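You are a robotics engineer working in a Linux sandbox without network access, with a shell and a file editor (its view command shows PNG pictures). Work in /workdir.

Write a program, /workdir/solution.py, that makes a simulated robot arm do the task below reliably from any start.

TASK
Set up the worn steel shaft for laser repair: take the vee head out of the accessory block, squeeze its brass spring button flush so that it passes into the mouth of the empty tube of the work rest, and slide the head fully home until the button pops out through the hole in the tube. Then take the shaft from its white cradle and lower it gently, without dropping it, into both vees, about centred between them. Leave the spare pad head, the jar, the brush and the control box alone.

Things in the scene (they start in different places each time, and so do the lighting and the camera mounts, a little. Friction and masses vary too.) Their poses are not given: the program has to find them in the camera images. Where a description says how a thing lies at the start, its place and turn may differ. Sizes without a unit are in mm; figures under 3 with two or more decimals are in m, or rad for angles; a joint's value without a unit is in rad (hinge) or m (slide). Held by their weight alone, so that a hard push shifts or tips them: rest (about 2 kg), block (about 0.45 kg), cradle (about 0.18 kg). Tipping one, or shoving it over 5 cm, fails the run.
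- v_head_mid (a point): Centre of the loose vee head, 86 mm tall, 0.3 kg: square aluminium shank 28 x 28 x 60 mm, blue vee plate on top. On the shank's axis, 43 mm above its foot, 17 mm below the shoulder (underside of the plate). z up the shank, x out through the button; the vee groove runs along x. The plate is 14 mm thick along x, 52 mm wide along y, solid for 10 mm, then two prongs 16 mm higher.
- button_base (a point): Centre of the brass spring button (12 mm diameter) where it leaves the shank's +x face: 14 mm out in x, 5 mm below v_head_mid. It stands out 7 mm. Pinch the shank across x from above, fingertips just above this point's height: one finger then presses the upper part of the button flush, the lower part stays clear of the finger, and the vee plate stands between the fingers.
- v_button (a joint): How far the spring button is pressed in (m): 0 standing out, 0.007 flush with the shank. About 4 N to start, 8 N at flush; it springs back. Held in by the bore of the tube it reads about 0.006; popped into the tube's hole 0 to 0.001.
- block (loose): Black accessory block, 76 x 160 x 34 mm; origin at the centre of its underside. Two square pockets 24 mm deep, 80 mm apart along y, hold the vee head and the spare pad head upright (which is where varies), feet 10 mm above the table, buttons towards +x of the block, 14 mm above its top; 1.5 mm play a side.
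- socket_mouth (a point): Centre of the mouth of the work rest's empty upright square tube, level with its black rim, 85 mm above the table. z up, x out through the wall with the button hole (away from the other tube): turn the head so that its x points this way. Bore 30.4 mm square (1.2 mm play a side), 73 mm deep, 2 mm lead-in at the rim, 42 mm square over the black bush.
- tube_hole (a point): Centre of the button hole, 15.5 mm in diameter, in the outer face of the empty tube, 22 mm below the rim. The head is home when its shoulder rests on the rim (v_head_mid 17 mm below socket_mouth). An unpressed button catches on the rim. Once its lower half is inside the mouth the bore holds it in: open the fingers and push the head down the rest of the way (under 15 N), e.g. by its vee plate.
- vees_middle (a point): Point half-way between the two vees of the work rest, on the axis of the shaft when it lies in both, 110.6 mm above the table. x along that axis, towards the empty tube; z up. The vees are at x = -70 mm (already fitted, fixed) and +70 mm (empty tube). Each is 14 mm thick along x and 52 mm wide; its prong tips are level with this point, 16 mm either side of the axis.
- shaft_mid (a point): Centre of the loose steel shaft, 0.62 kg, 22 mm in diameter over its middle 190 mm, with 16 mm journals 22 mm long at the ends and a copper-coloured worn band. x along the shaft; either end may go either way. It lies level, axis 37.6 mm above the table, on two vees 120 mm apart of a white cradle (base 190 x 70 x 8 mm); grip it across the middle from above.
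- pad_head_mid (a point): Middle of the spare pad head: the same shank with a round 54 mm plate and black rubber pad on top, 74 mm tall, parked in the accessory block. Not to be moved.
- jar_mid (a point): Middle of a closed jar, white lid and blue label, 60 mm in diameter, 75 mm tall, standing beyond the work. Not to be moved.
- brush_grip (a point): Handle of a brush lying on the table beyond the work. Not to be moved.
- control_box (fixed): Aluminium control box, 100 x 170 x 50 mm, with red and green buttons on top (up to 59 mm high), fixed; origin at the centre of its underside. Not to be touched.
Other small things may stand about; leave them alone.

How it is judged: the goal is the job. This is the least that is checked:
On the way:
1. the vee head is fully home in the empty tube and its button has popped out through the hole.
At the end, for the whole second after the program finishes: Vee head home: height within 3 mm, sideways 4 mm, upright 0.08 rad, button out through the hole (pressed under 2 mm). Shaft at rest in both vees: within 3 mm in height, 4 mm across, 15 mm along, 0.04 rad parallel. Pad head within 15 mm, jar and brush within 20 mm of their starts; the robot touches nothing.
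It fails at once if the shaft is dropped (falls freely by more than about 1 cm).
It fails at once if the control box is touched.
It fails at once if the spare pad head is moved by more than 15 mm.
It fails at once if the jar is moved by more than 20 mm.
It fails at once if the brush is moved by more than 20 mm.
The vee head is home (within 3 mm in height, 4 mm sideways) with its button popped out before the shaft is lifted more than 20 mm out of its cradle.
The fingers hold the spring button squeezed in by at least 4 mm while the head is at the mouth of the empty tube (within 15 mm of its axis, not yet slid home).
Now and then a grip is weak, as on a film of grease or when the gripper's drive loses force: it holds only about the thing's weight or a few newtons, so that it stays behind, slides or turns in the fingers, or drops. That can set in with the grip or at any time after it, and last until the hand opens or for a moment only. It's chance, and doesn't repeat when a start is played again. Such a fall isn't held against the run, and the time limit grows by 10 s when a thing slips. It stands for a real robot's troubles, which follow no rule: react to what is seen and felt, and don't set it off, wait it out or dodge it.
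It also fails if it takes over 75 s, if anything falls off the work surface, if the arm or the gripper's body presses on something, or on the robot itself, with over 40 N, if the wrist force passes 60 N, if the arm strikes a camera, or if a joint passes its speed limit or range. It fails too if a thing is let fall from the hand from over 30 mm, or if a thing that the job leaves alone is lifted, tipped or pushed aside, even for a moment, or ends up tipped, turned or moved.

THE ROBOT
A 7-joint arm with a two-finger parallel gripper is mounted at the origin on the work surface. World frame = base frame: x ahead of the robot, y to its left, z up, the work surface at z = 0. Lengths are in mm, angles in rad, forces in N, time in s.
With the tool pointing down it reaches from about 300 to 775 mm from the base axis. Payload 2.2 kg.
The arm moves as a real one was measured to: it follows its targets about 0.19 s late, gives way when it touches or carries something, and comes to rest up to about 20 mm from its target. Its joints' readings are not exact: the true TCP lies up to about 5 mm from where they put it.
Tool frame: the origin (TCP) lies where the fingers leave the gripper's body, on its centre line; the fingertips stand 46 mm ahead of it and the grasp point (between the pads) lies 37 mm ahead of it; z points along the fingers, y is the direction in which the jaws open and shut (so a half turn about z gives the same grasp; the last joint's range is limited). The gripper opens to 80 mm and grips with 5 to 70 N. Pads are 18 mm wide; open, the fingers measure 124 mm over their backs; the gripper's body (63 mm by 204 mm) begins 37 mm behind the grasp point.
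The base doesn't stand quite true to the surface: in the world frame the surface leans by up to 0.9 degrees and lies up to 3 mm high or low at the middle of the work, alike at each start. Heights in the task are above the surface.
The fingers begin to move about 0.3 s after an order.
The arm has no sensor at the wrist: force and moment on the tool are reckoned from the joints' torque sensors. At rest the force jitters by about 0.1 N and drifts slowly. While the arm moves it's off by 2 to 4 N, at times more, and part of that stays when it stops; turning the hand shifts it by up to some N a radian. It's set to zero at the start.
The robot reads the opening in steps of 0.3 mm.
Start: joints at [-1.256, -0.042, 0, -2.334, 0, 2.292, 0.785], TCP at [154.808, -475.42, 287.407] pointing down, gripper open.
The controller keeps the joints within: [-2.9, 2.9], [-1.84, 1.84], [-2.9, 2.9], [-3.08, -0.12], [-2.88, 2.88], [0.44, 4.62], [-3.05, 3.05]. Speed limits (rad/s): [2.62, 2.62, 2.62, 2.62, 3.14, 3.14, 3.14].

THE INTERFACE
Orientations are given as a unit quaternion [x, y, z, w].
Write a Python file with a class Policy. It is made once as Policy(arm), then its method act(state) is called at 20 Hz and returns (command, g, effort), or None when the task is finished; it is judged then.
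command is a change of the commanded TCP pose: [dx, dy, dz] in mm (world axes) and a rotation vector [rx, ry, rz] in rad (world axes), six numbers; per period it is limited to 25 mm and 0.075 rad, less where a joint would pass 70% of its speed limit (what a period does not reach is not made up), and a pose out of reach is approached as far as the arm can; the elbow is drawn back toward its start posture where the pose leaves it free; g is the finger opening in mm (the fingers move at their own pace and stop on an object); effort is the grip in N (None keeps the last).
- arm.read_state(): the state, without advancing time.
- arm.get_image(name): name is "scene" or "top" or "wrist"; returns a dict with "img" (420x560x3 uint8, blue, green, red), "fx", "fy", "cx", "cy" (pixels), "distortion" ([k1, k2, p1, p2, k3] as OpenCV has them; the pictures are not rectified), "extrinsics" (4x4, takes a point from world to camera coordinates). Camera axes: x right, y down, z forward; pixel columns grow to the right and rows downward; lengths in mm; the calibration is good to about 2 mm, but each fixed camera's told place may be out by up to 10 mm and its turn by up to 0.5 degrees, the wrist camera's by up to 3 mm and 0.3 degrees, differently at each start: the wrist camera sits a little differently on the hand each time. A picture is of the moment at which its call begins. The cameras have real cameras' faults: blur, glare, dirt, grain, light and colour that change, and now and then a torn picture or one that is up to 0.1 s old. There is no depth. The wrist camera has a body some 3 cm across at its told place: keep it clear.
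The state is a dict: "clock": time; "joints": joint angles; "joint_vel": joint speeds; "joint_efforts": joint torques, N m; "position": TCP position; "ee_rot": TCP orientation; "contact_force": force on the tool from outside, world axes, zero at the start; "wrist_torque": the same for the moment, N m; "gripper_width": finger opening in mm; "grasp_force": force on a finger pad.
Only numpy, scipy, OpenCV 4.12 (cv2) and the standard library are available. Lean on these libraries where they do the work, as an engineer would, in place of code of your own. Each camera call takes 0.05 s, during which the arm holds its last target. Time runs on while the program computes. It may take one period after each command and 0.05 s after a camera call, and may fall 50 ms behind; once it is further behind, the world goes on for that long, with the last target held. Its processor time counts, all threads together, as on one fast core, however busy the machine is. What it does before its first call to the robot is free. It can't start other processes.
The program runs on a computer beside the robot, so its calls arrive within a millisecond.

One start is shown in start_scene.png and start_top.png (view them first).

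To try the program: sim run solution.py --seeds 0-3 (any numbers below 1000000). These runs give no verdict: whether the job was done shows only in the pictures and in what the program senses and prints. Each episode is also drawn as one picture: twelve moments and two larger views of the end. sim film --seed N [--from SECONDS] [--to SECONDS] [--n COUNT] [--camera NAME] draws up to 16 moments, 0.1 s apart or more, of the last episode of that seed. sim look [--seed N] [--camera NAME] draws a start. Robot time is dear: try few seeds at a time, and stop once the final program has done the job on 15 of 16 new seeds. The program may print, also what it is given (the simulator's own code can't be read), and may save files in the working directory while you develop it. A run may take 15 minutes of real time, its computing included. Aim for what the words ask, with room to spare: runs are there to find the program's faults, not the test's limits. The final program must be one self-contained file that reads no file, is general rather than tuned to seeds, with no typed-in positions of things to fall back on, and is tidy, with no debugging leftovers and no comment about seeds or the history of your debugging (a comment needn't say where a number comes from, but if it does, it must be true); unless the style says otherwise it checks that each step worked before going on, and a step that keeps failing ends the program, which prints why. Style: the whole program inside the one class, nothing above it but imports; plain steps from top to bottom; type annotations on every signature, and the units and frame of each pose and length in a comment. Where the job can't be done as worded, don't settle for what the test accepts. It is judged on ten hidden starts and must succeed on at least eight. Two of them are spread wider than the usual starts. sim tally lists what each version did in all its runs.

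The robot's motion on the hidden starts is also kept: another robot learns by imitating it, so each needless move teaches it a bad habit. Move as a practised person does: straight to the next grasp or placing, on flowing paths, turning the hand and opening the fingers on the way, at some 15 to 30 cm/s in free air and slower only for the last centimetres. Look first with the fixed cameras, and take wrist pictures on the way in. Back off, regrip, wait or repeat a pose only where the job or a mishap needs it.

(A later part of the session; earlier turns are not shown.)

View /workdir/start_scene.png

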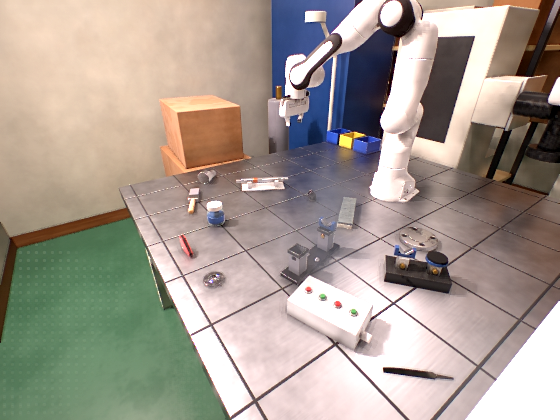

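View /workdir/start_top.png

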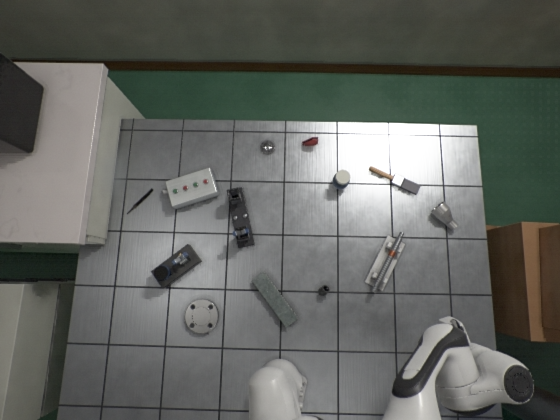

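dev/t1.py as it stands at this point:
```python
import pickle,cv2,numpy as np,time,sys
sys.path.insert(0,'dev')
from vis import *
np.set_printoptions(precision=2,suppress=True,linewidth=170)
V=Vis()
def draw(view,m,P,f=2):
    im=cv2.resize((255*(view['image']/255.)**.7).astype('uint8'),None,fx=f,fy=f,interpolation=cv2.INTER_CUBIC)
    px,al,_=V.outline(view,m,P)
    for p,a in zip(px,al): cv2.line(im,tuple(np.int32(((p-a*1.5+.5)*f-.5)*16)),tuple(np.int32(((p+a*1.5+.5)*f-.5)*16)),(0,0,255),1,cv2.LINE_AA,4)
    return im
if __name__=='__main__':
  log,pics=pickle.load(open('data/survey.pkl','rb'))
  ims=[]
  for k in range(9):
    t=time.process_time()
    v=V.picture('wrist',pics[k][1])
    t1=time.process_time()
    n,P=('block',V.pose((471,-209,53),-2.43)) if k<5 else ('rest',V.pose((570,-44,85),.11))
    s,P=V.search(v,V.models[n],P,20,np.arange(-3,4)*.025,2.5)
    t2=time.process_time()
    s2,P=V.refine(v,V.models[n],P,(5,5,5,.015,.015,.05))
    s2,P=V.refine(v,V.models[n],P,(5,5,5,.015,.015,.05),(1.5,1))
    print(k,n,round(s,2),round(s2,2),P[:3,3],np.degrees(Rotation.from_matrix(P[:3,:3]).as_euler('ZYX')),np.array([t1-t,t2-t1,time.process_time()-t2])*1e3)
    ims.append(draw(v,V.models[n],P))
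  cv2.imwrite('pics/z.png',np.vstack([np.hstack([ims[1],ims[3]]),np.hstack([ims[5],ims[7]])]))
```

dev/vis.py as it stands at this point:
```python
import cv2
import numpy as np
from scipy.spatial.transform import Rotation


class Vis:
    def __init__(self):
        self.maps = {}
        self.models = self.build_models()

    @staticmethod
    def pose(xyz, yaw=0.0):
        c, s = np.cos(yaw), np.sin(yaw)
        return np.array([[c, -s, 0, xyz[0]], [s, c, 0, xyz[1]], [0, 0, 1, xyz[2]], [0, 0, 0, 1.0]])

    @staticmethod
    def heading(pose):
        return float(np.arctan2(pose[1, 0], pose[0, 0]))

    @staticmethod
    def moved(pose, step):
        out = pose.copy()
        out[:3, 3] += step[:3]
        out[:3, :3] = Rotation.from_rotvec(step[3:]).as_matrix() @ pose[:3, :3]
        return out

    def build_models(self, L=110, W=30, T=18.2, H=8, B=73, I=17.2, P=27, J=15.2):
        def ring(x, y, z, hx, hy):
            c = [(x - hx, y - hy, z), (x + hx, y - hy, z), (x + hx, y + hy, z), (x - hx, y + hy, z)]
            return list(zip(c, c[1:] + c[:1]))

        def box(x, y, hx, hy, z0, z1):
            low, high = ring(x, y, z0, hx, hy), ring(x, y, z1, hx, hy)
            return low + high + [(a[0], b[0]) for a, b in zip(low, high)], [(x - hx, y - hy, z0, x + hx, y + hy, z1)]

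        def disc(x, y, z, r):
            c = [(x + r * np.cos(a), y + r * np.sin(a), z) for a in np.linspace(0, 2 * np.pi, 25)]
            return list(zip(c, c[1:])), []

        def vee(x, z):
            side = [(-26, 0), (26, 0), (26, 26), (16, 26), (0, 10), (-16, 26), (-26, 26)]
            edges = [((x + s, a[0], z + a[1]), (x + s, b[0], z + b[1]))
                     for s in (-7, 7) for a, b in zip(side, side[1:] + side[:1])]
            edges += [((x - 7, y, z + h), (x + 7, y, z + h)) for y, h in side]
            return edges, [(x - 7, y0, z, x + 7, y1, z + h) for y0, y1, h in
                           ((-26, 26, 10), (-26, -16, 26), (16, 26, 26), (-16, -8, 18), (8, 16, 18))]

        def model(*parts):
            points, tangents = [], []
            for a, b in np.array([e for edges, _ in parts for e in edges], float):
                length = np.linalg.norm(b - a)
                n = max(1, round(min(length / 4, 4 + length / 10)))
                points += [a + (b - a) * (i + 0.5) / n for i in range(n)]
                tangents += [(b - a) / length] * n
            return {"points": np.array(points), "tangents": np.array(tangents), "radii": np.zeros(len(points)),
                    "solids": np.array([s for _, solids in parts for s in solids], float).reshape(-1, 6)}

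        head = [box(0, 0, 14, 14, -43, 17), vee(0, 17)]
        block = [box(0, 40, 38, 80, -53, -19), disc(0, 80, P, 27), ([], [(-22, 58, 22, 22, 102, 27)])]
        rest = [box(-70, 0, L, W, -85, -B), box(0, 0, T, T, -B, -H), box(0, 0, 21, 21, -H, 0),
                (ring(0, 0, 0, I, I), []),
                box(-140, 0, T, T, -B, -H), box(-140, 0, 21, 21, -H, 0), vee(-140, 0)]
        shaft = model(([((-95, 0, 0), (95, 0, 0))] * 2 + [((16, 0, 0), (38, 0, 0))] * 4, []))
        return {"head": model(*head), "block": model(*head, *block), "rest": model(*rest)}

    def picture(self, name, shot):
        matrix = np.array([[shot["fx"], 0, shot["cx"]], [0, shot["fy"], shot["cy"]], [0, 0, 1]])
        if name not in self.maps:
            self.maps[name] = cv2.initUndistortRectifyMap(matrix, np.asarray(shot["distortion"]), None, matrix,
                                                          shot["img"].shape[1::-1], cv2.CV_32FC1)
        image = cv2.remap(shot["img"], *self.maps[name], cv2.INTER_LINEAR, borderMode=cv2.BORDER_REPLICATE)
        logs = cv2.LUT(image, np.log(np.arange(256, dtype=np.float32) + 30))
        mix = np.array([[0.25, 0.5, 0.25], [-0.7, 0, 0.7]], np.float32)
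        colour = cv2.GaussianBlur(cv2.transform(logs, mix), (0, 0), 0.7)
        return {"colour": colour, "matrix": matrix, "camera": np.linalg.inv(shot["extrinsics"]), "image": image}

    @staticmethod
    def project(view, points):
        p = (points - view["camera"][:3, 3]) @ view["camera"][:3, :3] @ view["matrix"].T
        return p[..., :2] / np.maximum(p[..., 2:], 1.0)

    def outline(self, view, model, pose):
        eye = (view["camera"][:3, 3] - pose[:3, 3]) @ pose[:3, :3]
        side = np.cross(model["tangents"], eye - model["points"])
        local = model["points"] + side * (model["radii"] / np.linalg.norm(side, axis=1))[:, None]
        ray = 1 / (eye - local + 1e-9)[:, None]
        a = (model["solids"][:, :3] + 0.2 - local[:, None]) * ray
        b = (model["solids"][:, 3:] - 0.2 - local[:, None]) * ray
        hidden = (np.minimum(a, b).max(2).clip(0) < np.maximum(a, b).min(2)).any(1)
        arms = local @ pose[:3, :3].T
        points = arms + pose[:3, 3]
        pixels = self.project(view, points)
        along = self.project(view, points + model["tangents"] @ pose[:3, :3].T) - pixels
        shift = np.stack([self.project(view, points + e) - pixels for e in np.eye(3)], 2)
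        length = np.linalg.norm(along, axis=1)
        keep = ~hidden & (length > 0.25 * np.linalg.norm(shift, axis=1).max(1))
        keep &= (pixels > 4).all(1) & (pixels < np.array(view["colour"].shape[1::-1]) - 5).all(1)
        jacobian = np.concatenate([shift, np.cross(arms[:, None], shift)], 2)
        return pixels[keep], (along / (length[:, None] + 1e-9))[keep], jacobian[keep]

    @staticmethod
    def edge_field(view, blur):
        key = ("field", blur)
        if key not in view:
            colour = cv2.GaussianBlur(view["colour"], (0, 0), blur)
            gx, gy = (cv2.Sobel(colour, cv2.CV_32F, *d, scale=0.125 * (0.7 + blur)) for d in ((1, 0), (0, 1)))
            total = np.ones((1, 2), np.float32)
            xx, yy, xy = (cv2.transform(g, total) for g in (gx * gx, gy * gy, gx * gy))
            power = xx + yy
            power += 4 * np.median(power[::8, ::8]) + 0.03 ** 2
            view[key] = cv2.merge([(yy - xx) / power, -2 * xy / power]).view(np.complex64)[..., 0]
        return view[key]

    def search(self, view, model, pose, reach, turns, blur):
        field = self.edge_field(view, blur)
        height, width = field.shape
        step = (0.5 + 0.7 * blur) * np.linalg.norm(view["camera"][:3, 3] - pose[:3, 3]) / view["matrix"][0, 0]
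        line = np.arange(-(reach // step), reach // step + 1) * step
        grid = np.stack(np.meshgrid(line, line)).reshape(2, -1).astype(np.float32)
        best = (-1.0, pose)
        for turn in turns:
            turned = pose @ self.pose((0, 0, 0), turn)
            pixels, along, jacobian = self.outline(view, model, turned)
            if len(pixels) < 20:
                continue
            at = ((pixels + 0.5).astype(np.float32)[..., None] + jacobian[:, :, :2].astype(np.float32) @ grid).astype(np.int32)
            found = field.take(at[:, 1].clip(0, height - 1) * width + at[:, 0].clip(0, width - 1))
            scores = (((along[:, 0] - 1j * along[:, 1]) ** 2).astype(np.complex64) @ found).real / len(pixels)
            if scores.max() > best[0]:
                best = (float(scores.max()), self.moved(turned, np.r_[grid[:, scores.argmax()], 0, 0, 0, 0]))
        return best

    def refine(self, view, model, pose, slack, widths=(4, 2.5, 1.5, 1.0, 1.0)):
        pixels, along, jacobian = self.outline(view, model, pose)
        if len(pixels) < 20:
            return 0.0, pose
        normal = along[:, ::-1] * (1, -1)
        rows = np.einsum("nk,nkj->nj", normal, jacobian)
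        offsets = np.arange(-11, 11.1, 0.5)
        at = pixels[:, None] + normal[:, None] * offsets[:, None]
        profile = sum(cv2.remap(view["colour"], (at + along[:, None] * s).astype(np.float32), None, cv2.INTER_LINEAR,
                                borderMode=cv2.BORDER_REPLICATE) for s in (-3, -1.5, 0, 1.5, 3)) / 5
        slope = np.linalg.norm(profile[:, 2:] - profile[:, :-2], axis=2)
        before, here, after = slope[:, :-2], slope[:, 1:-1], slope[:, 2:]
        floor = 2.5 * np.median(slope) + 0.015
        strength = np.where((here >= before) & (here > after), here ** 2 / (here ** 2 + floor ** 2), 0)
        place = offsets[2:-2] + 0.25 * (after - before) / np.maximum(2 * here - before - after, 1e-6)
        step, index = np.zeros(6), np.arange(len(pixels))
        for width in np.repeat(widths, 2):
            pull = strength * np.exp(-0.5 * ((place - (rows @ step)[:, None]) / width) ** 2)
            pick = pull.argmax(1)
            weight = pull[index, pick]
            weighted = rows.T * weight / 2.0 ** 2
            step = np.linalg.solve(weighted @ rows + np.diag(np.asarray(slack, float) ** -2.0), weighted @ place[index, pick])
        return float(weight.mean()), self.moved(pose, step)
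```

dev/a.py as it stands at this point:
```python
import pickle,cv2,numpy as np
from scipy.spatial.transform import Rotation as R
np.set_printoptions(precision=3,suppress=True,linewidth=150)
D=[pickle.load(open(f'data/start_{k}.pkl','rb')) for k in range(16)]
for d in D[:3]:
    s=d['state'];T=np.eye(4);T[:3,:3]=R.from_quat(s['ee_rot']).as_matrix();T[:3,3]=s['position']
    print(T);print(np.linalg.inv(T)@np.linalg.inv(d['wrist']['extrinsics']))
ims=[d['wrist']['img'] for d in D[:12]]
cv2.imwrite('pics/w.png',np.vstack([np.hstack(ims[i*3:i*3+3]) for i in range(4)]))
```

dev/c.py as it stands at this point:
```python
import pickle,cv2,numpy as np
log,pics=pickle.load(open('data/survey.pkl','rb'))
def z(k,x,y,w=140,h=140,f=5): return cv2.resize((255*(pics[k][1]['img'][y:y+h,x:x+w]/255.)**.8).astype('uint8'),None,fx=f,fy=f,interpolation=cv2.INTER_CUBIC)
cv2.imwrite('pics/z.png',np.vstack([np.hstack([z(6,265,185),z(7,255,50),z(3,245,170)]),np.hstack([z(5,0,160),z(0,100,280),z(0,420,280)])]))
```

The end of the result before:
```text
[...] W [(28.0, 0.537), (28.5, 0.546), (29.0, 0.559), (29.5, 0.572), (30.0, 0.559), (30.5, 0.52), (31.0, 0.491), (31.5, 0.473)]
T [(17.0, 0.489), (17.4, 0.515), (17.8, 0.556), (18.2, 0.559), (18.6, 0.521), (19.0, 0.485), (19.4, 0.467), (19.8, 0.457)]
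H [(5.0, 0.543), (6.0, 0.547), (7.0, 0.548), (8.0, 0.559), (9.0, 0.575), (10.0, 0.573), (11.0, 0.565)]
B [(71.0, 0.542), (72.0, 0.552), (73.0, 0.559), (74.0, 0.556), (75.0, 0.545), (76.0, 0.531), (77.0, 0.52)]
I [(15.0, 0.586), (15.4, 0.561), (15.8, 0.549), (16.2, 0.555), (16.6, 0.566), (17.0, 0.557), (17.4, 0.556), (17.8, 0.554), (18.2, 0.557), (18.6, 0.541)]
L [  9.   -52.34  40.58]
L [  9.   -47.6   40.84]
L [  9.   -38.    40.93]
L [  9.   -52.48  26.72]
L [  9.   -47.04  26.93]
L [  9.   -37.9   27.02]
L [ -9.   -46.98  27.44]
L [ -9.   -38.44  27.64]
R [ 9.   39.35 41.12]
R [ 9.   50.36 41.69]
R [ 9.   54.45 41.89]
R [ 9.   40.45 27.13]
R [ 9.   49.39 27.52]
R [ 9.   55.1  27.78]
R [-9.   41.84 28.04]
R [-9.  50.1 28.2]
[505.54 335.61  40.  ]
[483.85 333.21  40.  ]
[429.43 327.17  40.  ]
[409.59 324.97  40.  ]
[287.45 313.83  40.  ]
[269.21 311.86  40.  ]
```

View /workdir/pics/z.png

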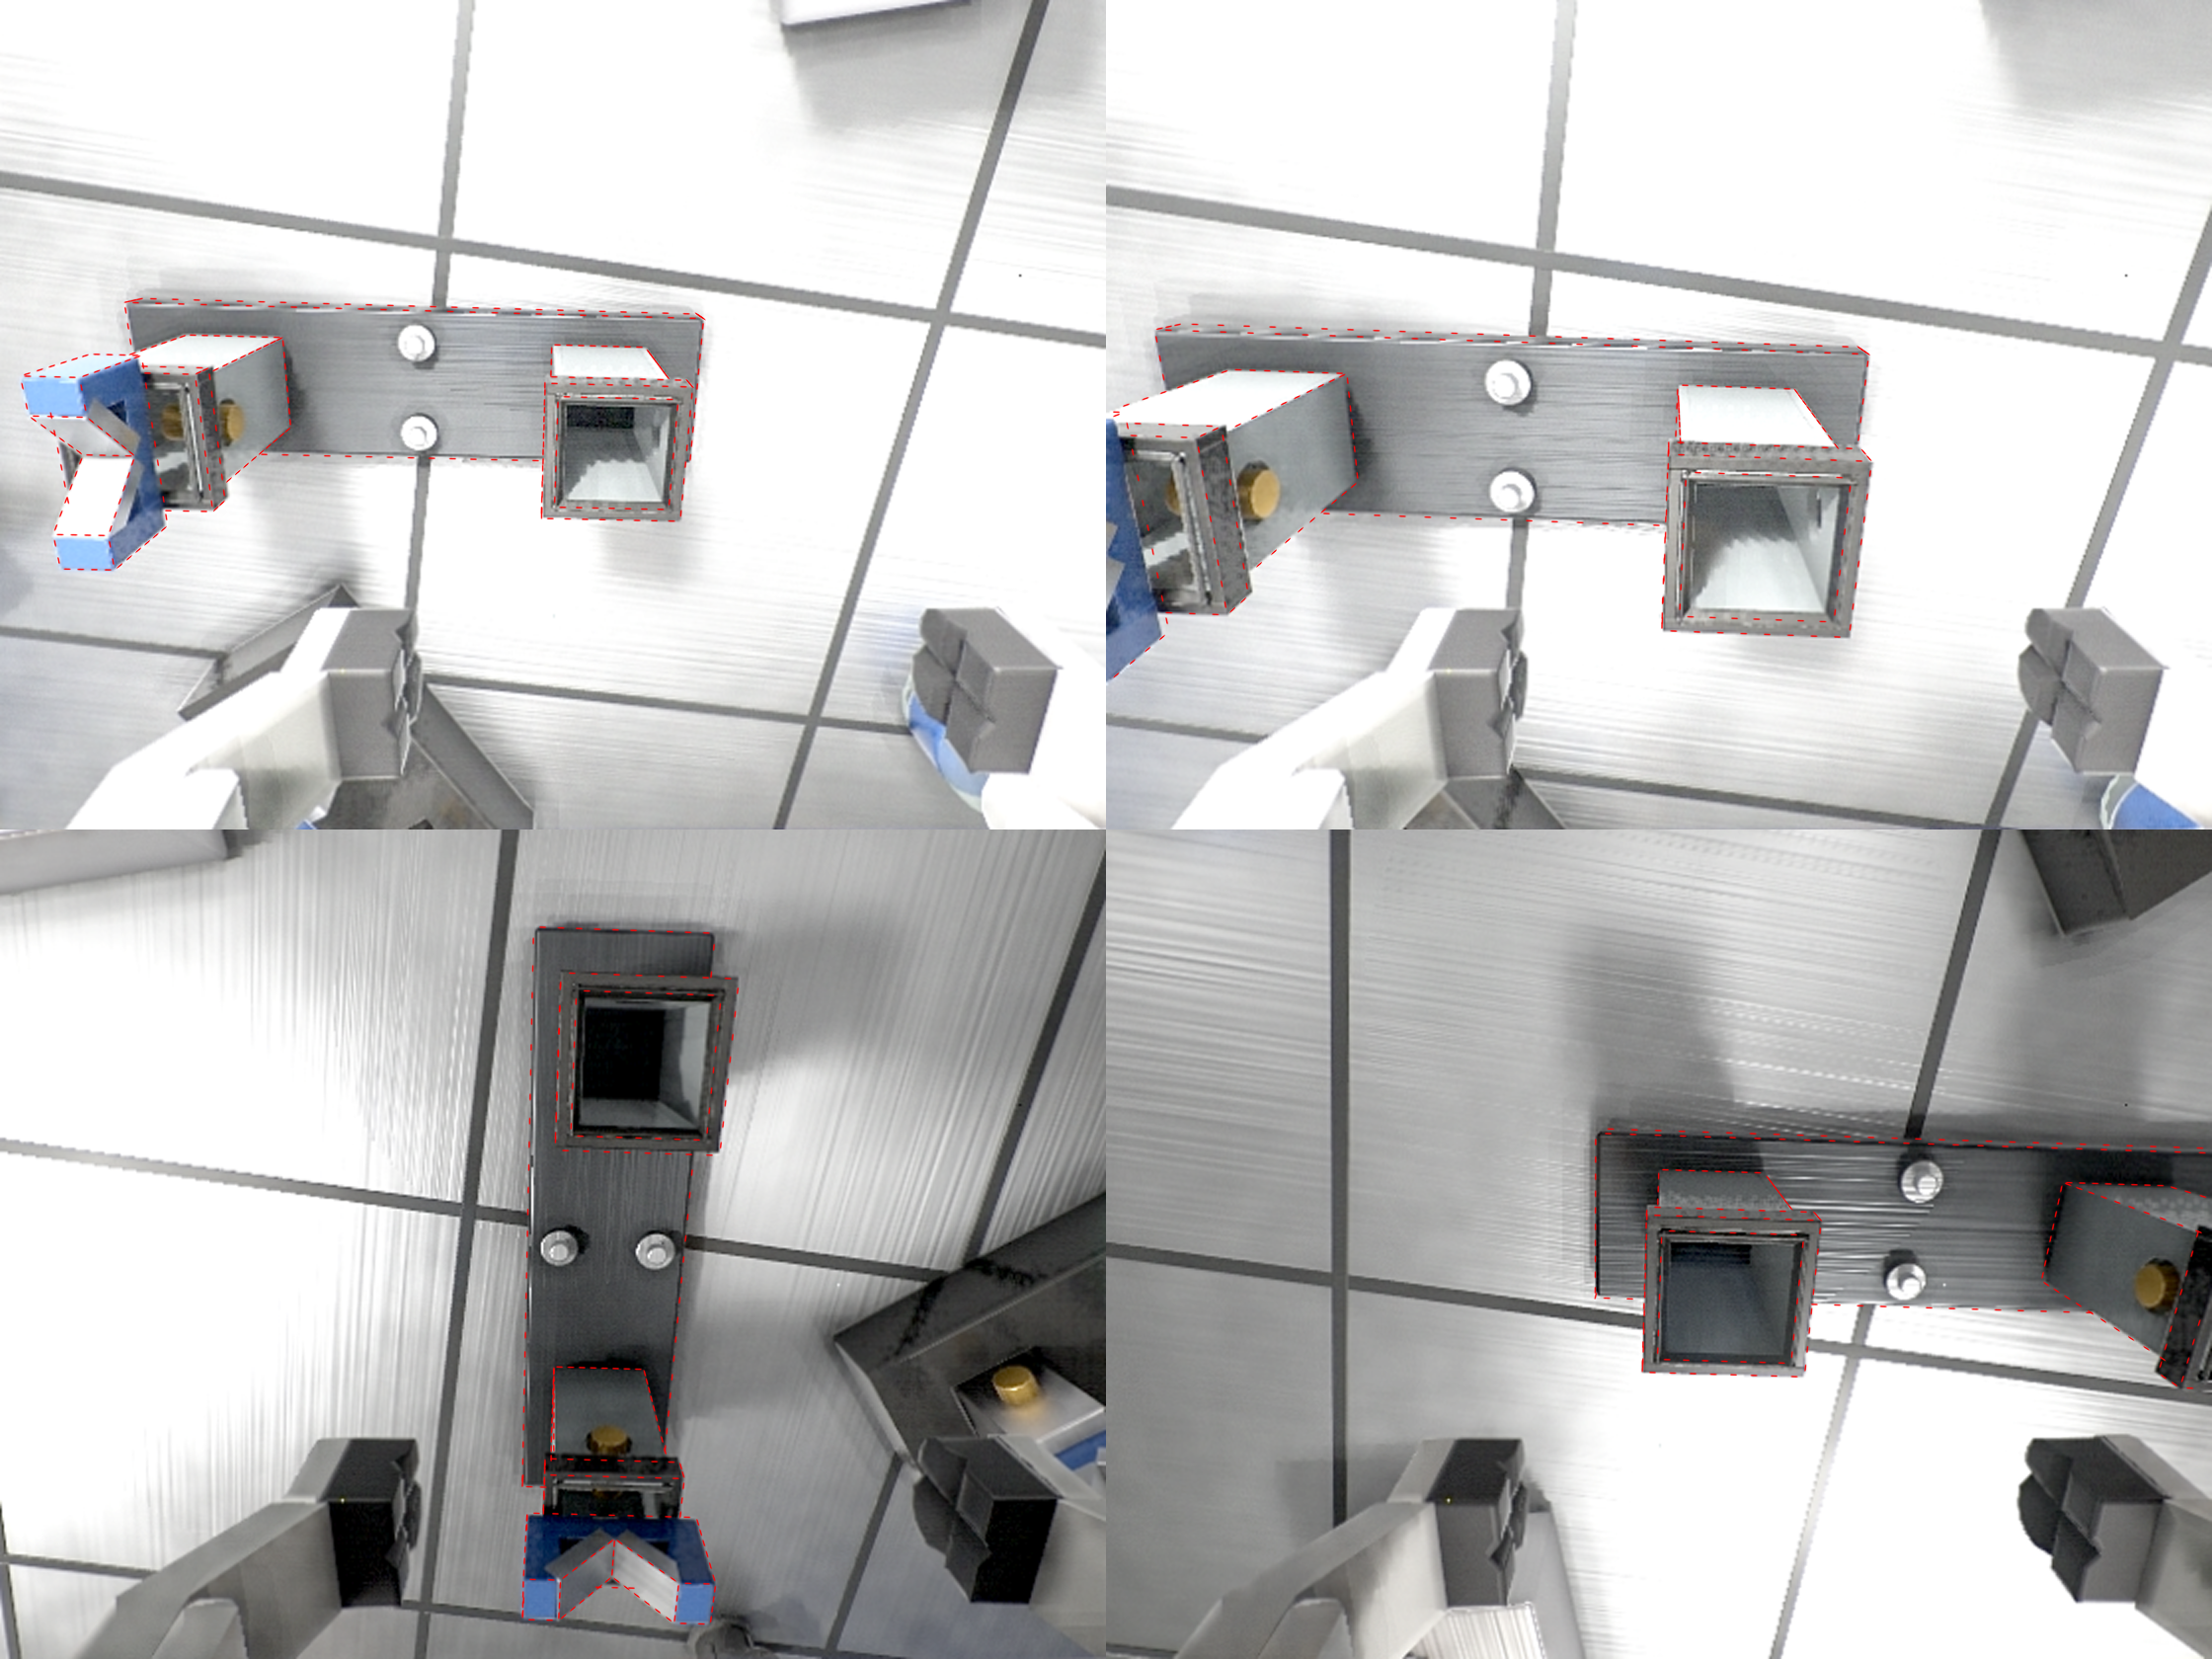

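```bash
cd /workdir; export OMP_NUM_THREADS=1 OPENBLAS_NUM_THREADS=1
python3 - <<'E'
s=open('dev/vis.py').read()
a=s.index("        head = [box(0, 0, 14");b=s.index("    def picture")
s=s[:a]+'''        def tube(x):
            walls = [(x + a, b, -73, x + c, d, -2) for a, b, c, d in
                     ((-18, -18, -15.2, 18), (15.2, -18, 18, 18), (-18, -18, 18, -15.2), (-18, 15.2, 18, 18))]
            bush = [(x + a, b, -9.5, x + c, d, 0) for a, b, c, d in
                    ((-21, -21, -17, 21), (17, -21, 21, 21), (-21, -21, 21, -17), (-21, 17, 21, 21))]
            return box(x, 0, 18, 18, -73, -9.5)[0] + box(x, 0, 21, 21, -9.5, 0)[0], walls + bush

        def shaft_edges():
            spans = [(-95, 95, 11), (-117, -95, 8), (95, 117, 8), (22, 42, 11), (22, 42, 11)]
            lines = [model(([((a, 0, 0), (b, 0, 0)), ((b, 0, 0), (a, 0, 0))], []), radius=r) for a, b, r in spans]
            arcs = [[(x, r * np.cos(a), r * np.sin(a)) for a in np.linspace(0.3, np.pi - 0.3, 9)]
                    for x, r in ((-117, 8), (-95, 11), (22, 11), (22, 11), (42, 11), (42, 11), (95, 11), (117, 8))]
            return lines + [model(*[(list(zip(c, c[1:])), []) for c in arcs])]

        def joined(models):
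            return {key: np.concatenate([m[key] for m in models]) for key in models[0]}

        head = [box(0, 0, 14, 14, -43, 17), vee(0, 17)]
        block = [box(0, 40, 38, 80, -53, -19), disc(0, 80, 27, 27), ([], [(-22, 58, 22, 22, 102, 26)])]
        rest = [box(-70, 0, 110, 29.7, -85, -73), tube(0), box(-140, 0, 18, 18, -73, -9.5), box(-140, 0, 21, 21, -9.5, 0),
                vee(-140, 0), (ring(0, 0, -2, 15.2, 15.2) + ring(0, 0, -9.5, 15.2, 15.2), [])]
        tip = [((9, 39.5, 41.3), (9, 53, 41.3)), ((9, 53.4, 41.3), (9, 53.8, 27.2)), ((-9, 40.5, 27.8), (-9, 48.5, 27.8)),
               ((9, 48.9, 41.3), (9, 48.3, 27.2)), ((9, 40, 27.2), (9, 48.3, 27.2))]
        tips = [tuple((x, s * y, z) for x, y, z in edge) for edge in tip for s in (-1, 1)]
        tips += [((-9, -40.2, 27.8), (9, -39.2, 27.2)), ((-9, 48.5, 27.8), (9, 48.3, 27.2)), ((-9, 40.7, 27.8), (-9, 40.3, 36))]
        return {"head": model(*head), "block": model(*head, *block), "rest": model(*rest),
                "shaft": joined(shaft_edges()),
                "cradle": joined(shaft_edges() + [model((ring(0, 0, -29.6, 95, 35), []))]),
                "fingers": model((tips, []), spacing=1.5)}

'''+s[b:]
s=s.replace("def model(*parts):","def model(*parts, radius=0.0, spacing=4.0):").replace("min(length / 4, 4 + length / 10)","min(length / spacing, (16 + 0.4 * length) / spacing)").replace('np.zeros(len(points))','np.full(len(points), radius)')
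s+='''
    def from_above(self, view, height):
        x, y = np.meshgrid(np.arange(180, 860, 4.0), np.arange(-640, 640, 4.0))
        points = np.dstack([x, y, np.full_like(x, height)])
        return points, cv2.remap(view["colour"], self.project(view, points).astype(np.float32), None, cv2.INTER_LINEAR,
                                 borderMode=cv2.BORDER_REPLICATE)

    @staticmethod
    def peaks(scores, count):
        scores, found = scores.copy(), []
        for _ in range(count):
            column, row = cv2.minMaxLoc(scores)[3]
            found.append((row, column))
            cv2.circle(scores, (column, row), 12, -1e9, -1)
        return found

    def dark_slabs(self, view, length, width, height):
        points, colour = self.from_above(view, height)
        grey = cv2.morphologyEx(np.ascontiguousarray(colour[..., 0]), cv2.MORPH_CLOSE, np.ones((3, 3), np.uint8))
        u, v = np.meshgrid(*[np.arange(-32, 33) * 4.0] * 2)
        yaws = np.arange(0, np.pi, np.pi / 24)
        responses = []
        for yaw in yaws:
            margin = np.maximum(abs(u * np.cos(yaw) + v * np.sin(yaw)) - length / 2,
                                abs(v * np.cos(yaw) - u * np.sin(yaw)) - width / 2)
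            inner, outer = (margin < 0) & (margin > -14), (margin > 2) & (margin < 16)
            responses.append(cv2.filter2D(grey, -1, (outer / outer.sum() - inner / inner.sum()).astype(np.float32)))
        responses = np.array(responses)
        return [self.pose(points[at], yaws[responses[:, at[0], at[1]].argmax()]) for at in self.peaks(responses.max(0), 2)]

    def copper_spots(self, view, height):
        points, colour = self.from_above(view, height)
        red = np.ascontiguousarray(colour[..., 1])
        spots = cv2.GaussianBlur(red, (0, 0), 1.5) - cv2.dilate(cv2.medianBlur(red, 5), np.ones((1, 1))) * 0 - cv2.GaussianBlur(red, (0, 0), 5)
        return [points[at] for at in self.peaks(spots, 7)]
'''
open('dev/vis.py','w').write(s)
E
cat > dev/t3.py <<'E'
from t1 import *
D=[pickle.load(open(f'data/start_{k}.pkl','rb')) for k in range(16)]
def tcp(s):
    T=np.eye(4);T[:3,:3]=Rotation.from_quat(s['ee_rot']).as_matrix();T[:3,3]=s['position'];return T
ims=[];O=[]
for d in D:
    v=V.picture('wrist',d['wrist']);v['camera']=np.linalg.inv(tcp(d['state']))@v['camera']
    s,P=V.search(v,V.models['fingers'],np.eye(4),4,[0],1.2)
    for w in ((4,2.5,1.5),(2,1,1)): s2,P=V.refine(v,V.models['fingers'],P,(3,3,2,1e-5,1e-5,1e-5),w)
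    print(round(s,2),round(s2,2),P[:3,3]);O.append(P[:3,3])
    im=draw(v,V.models['fingers'],P,2);ims.append(np.hstack([im[580:820,240:460],im[580:820,880:1120]]))
print(np.mean(O,0),np.std(O,0))
cv2.imwrite('pics/z.png',np.vstack([np.hstack(ims[i*4:i*4+4]) for i in range(4)]))
ims=[]
for k,d in enumerate(D):
    t=time.process_time()
    top,sc=V.picture('top',d['top']),V.picture('scene',d['scene'])
    im=None;out=[]
    for n,dims,off,h in (('block',(160,76,25),lambda y:V.pose((0,0,0),y-np.pi/2)@V.pose((0,-40,0)),53),('rest',(220,60,12),lambda y:V.pose((0,0,0),y)@V.pose((70,0,0)),85)):
        r=[]
        for P in V.dark_slabs(top,*dims):
            for f in (0,np.pi):
                Q=P@off(f);Q[2,3]=h
                s,Q=V.search(top,V.models[n],Q,12,np.arange(-3,4)*.035,.5)
                s2,Q2=V.search(sc,V.models[n],Q,26,[0],.5)
                r.append((s+s2,s,s2,Q,Q2))
        r.sort(key=lambda a:-a[0]);out.append((n,r[0][3]))
        print(k,n,[(round(a[1],2),round(a[2],2)) for a in r],r[0][3][:2,3],round(np.degrees(V.heading(r[0][3]))),(r[0][4]-r[0][3])[:2,3])
    t1=time.process_time()
    r=[]
    for p in V.copper_spots(top,42):
        best=max((V.search(top,V.models['cradle'],V.pose((p[0],p[1],37.6),y)@V.pose((-32,0,0)),5,[0],.5) for y in np.arange(0,2*np.pi,.07)),key=lambda a:a[0])
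        s2,Q2=V.search(sc,V.models['cradle'],best[1],26,[0],.5)
        r.append((best[0]+s2,best[0],s2,best[1],len(r)))
    r.sort(key=lambda a:-a[0]);out.append(('cradle',r[0][3]))
    print(k,'shaft',[(round(a[1],2),round(a[2],2),a[4]) for a in r[:3]],r[0][3][:2,3],round(np.degrees(V.heading(r[0][3]))),round(t1-t,2),round(time.process_time()-t1,2))
    ims.append(np.minimum.reduce([draw(top,V.models[n],P,2) for n,P in out])[280:680,220:900][::1,::1])
cv2.imwrite('pics/w.png',np.vstack([np.hstack((ims+[ims[0]*0]*2)[i*3:i*3+3]) for i in range(6)]))
E
python3 dev/t3.py
```

View /workdir/pics/z.png

View /workdir/pics/w.png

```text
0.79 0.57 [ 0.28  1.09 -0.29]
0.63 0.5 [ 0.65 -1.95 -0.06]
0.73 0.6 [ 2.28  0.17 -0.69]
0.46 0.58 [2.73 0.2  2.35]
0.74 0.68 [-0.19  0.32  0.67]
0.6 0.66 [3.99 0.61 1.58]
0.58 0.54 [ 1.4  -1.11 -0.46]
0.49 0.57 [ 2.04  1.01 -1.57]
0.81 0.63 [ 2.09 -0.74 -0.31]
0.69 0.62 [ 2.08  1.19 -0.43]
0.59 0.53 [ 0.49 -1.5   0.97]
0.61 0.63 [-0.26  0.72  0.92]
0.67 0.74 [ 3.15 -0.17 -1.37]
0.65 0.62 [ 1.94  1.42 -0.99]
0.69 0.61 [ 2.82 -2.64 -1.33]
0.79 0.64 [ 0.83  0.72 -0.1 ]
[ 1.64 -0.04 -0.07] [1.2  1.17 1.07]
0 block [(0.56, 0.5), (0.36, 0.3), (0.14, 0.14), (0.1, 0.15)] [ 471.65 -211.2 ] -138 [-16.71  -6.68]
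0 rest [(0.52, 0.42), (0.36, 0.31), (0.24, 0.1), (0.2, 0.09)] [573.4  -49.72] 5 [-19.64  -8.42]
0 shaft [(0.26, 0.38, 2), (0.19, 0.23, 1), (0.18, 0.19, 0)] [393.04 329.76] 4 1.09 0.62
1 block [(0.51, 0.51), (0.36, 0.29), (0.31, 0.23), (0.24, 0.16)] [ 499.23 -409.76] 13 [14.7  -3.67]
1 rest [(0.61, 0.51), (0.41, 0.46), (0.2, 0.21), (0.24, 0.13)] [522.57 195.34] 45 [18.56 -9.28]
1 shaft [(0.33, 0.28, 0), (0.21, 0.3, 5), (0.27, 0.11, 3)] [445.94 305.03] 20 0.98 0.64
2 block [(0.53, 0.43), (0.45, 0.21), (0.31, 0.21), (0.26, 0.16)] [ 532.   -292.93] -2 [0.   6.88]
2 rest [(0.48, 0.55), (0.35, 0.42), (0.28, 0.33), (0.29, 0.22)] [663.6   84.03] 28 [-2.4   9.59]
2 shaft [(0.29, 0.57, 0), (0.17, 0.25, 5), (0.15, 0.26, 3)] [424.   315.09] 0 1.0 0.59
3 block [(0.58, 0.59), (0.46, 0.32), (0.33, 0.26), (0.35, 0.21)] [ 500.96 -285.36] 152 [ -3.52 -21.1 ]
3 rest [(0.52, 0.41), (0.43, 0.31), (0.28, 0.13), (0.23, 0.12)] [601.4  -13.01] 10 [  0.   -13.65]
3 shaft [(0.43, 0.31, 1), (0.24, 0.2, 4), (0.2, 0.24, 6)] [452.24 343.93] -7 0.97 0.65
4 block [(0.52, 0.49), (0.36, 0.14), (0.23, 0.21), (0.3, 0.13)] [ 518.35 -286.29] 167 [-6.94 24.31]
4 rest [(0.51, 0.5), (0.35, 0.41), (0.27, 0.24), (0.21, 0.23)] [ 652.39 -103.88] 10 [-5.69 17.07]
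4 shaft [(0.27, 0.36, 1), (0.16, 0.19, 2), (0.18, 0.15, 4)] [418.57 212.56] -23 1.0 0.66
5 block [(0.51, 0.43), (0.23, 0.37), (0.32, 0.25), (0.29, 0.17)] [372. 204.] 0 [-2.72 -5.43]
5 rest [(0.5, 0.51), (0.39, 0.35), (0.26, 0.08), (0.21, 0.07)] [630.54 159.98] 17 [ 0.   -4.55]
5 shaft [(0.35, 0.38, 1), (0.22, 0.26, 2), (0.2, 0.22, 3)] [ 509.94 -294.04] 20 1.04 0.57
6 block [(0.53, 0.6), (0.45, 0.28), (0.08, 0.11), (0.08, 0.0)] [633.4  230.64] 161 [2.22 2.22]
6 rest [(0.53, 0.5), (0.41, 0.4), (0.26, 0.46), (0.23, 0.33)] [598.44  11.71] 35 [0.   2.63]
6 shaft [(0.37, 0.35, 1), (0.15, 0.24, 6), (0.19, 0.14, 5)] [ 436.05 -242.3 ] -3 1.04 0.64
7 block [(0.52, 0.57), (0.41, 0.4), (0.34, 0.2), (0.27, 0.21)] [391.78 276.66] -166 [10.38  5.19]
7 rest [(0.51, 0.51), (0.38, 0.39), (0.25, 0.23), (0.2, 0.23)] [572.67  83.9 ] 20 [5.04 2.52]
7 shaft [(0.34, 0.4, 0), (0.21, 0.21, 3), (0.13, 0.26, 6)] [ 421.25 -339.91] 16 1.05 0.63
8 block [(0.5, 0.5), (0.33, 0.26), (0.31, 0.2), (0.26, 0.21)] [ 470.59 -181.32] -145 [-9.54  0.  ]
8 rest [(0.55, 0.52), (0.35, 0.46), (0.41, 0.36), (0.37, 0.36)] [699.61 -33.88] 15 [-10.08   5.04]
8 shaft [(0.39, 0.46, 0), (0.32, 0.16, 5), (0.24, 0.25, 2)] [451.12 408.  ] 0 0.97 0.68
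9 block [(0.44, 0.57), (0.42, 0.33), (0.3, 0.23), (0.28, 0.24)] [544.   259.59] -148 [-13.86   2.31]
9 rest [(0.44, 0.49), (0.28, 0.4), (0.21, 0.25), (0.17, 0.18)] [554.45 -97.39] 37 [-11.67   8.76]
9 shaft [(0.32, 0.51, 1), (0.15, 0.3, 5), (0.2, 0.22, 4)] [ 494.58 -410.36] -19 0.87 0.46
10 block [(0.54, 0.44), (0.27, 0.17), (0.16, 0.13), (0.12, 0.17)] [ 418.78 -301.3 ] -173 [0.   3.62]
10 rest [(0.51, 0.48), (0.4, 0.38), (0.23, 0.11), (0.2, 0.11)] [674.59 -89.88] 13 [0.   2.77]
10 shaft [(0.38, 0.42, 1), (0.2, 0.24, 4), (0.24, 0.17, 2)] [509.76 178.47] -19 0.9 0.51
11 block [(0.44, 0.63), (0.34, 0.44), (0.39, 0.22), (0.3, 0.17)] [418.78 460.48] -175 [ 9.36 -2.34]
11 rest [(0.52, 0.44), (0.4, 0.34), (0.26, 0.14), (0.24, 0.16)] [620.36 -37.82] 7 [ 2.72 -8.17]
11 shaft [(0.31, 0.38, 1), (0.22, 0.23, 5), (0.2, 0.22, 4)] [ 453.76 -401.53] -19 0.93 0.56
12 block [(0.56, 0.52), (0.42, 0.31), (0.4, 0.2), (0.3, 0.18)] [ 414.78 -156.34] -170 [3.32 0.  ]
12 rest [(0.57, 0.36), (0.37, 0.26), (0.35, 0.2), (0.27, 0.2)] [569.43 172.3 ] 11 [-2.39  2.39]
12 shaft [(0.35, 0.42, 0), (0.29, 0.32, 5), (0.26, 0.3, 4)] [371.77 257.93] 28 1.01 0.59
13 block [(0.57, 0.49), (0.44, 0.23), (0.23, 0.22), (0.11, 0.2)] [ 428.21 -192.34] 172 [-20.32  -3.39]
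13 rest [(0.49, 0.46), (0.3, 0.32), (0.24, 0.16), (0.23, 0.15)] [611.61  78.93] 19 [-17.55  -5.01]
13 shaft [(0.27, 0.39, 1), (0.21, 0.22, 4), (0.23, 0.19, 6)] [332.89 311.91] 32 0.9 0.55
14 block [(0.55, 0.5), (0.41, 0.24), (0.32, 0.17), (0.26, 0.2)] [580.27 218.7 ] 170 [-2.25  0.  ]
14 rest [(0.56, 0.37), (0.38, 0.27), (0.3, 0.1), (0.24, 0.14)] [576.32  -5.79] 5 [-2.61 -2.61]
14 shaft [(0.26, 0.3, 0), (0.28, 0.24, 1), (0.2, 0.3, 5)] [ 372.05 -202.3 ] -3 0.87 0.46
15 block [(0.51, 0.6), (0.32, 0.45), (0.3, 0.17), (0.25, 0.19)] [417.3  349.22] 35 [12.3  0. ]
15 rest [(0.53, 0.46), (0.35, 0.37), (0.22, 0.44), (0.25, 0.38)] [535.27 106.61] 41 [10.11  2.53]
15 shaft [(0.31, 0.43, 0), (0.14, 0.22, 5), (0.09, 0.26, 6)] [ 420. -244.] 0 0.86 0.51
```

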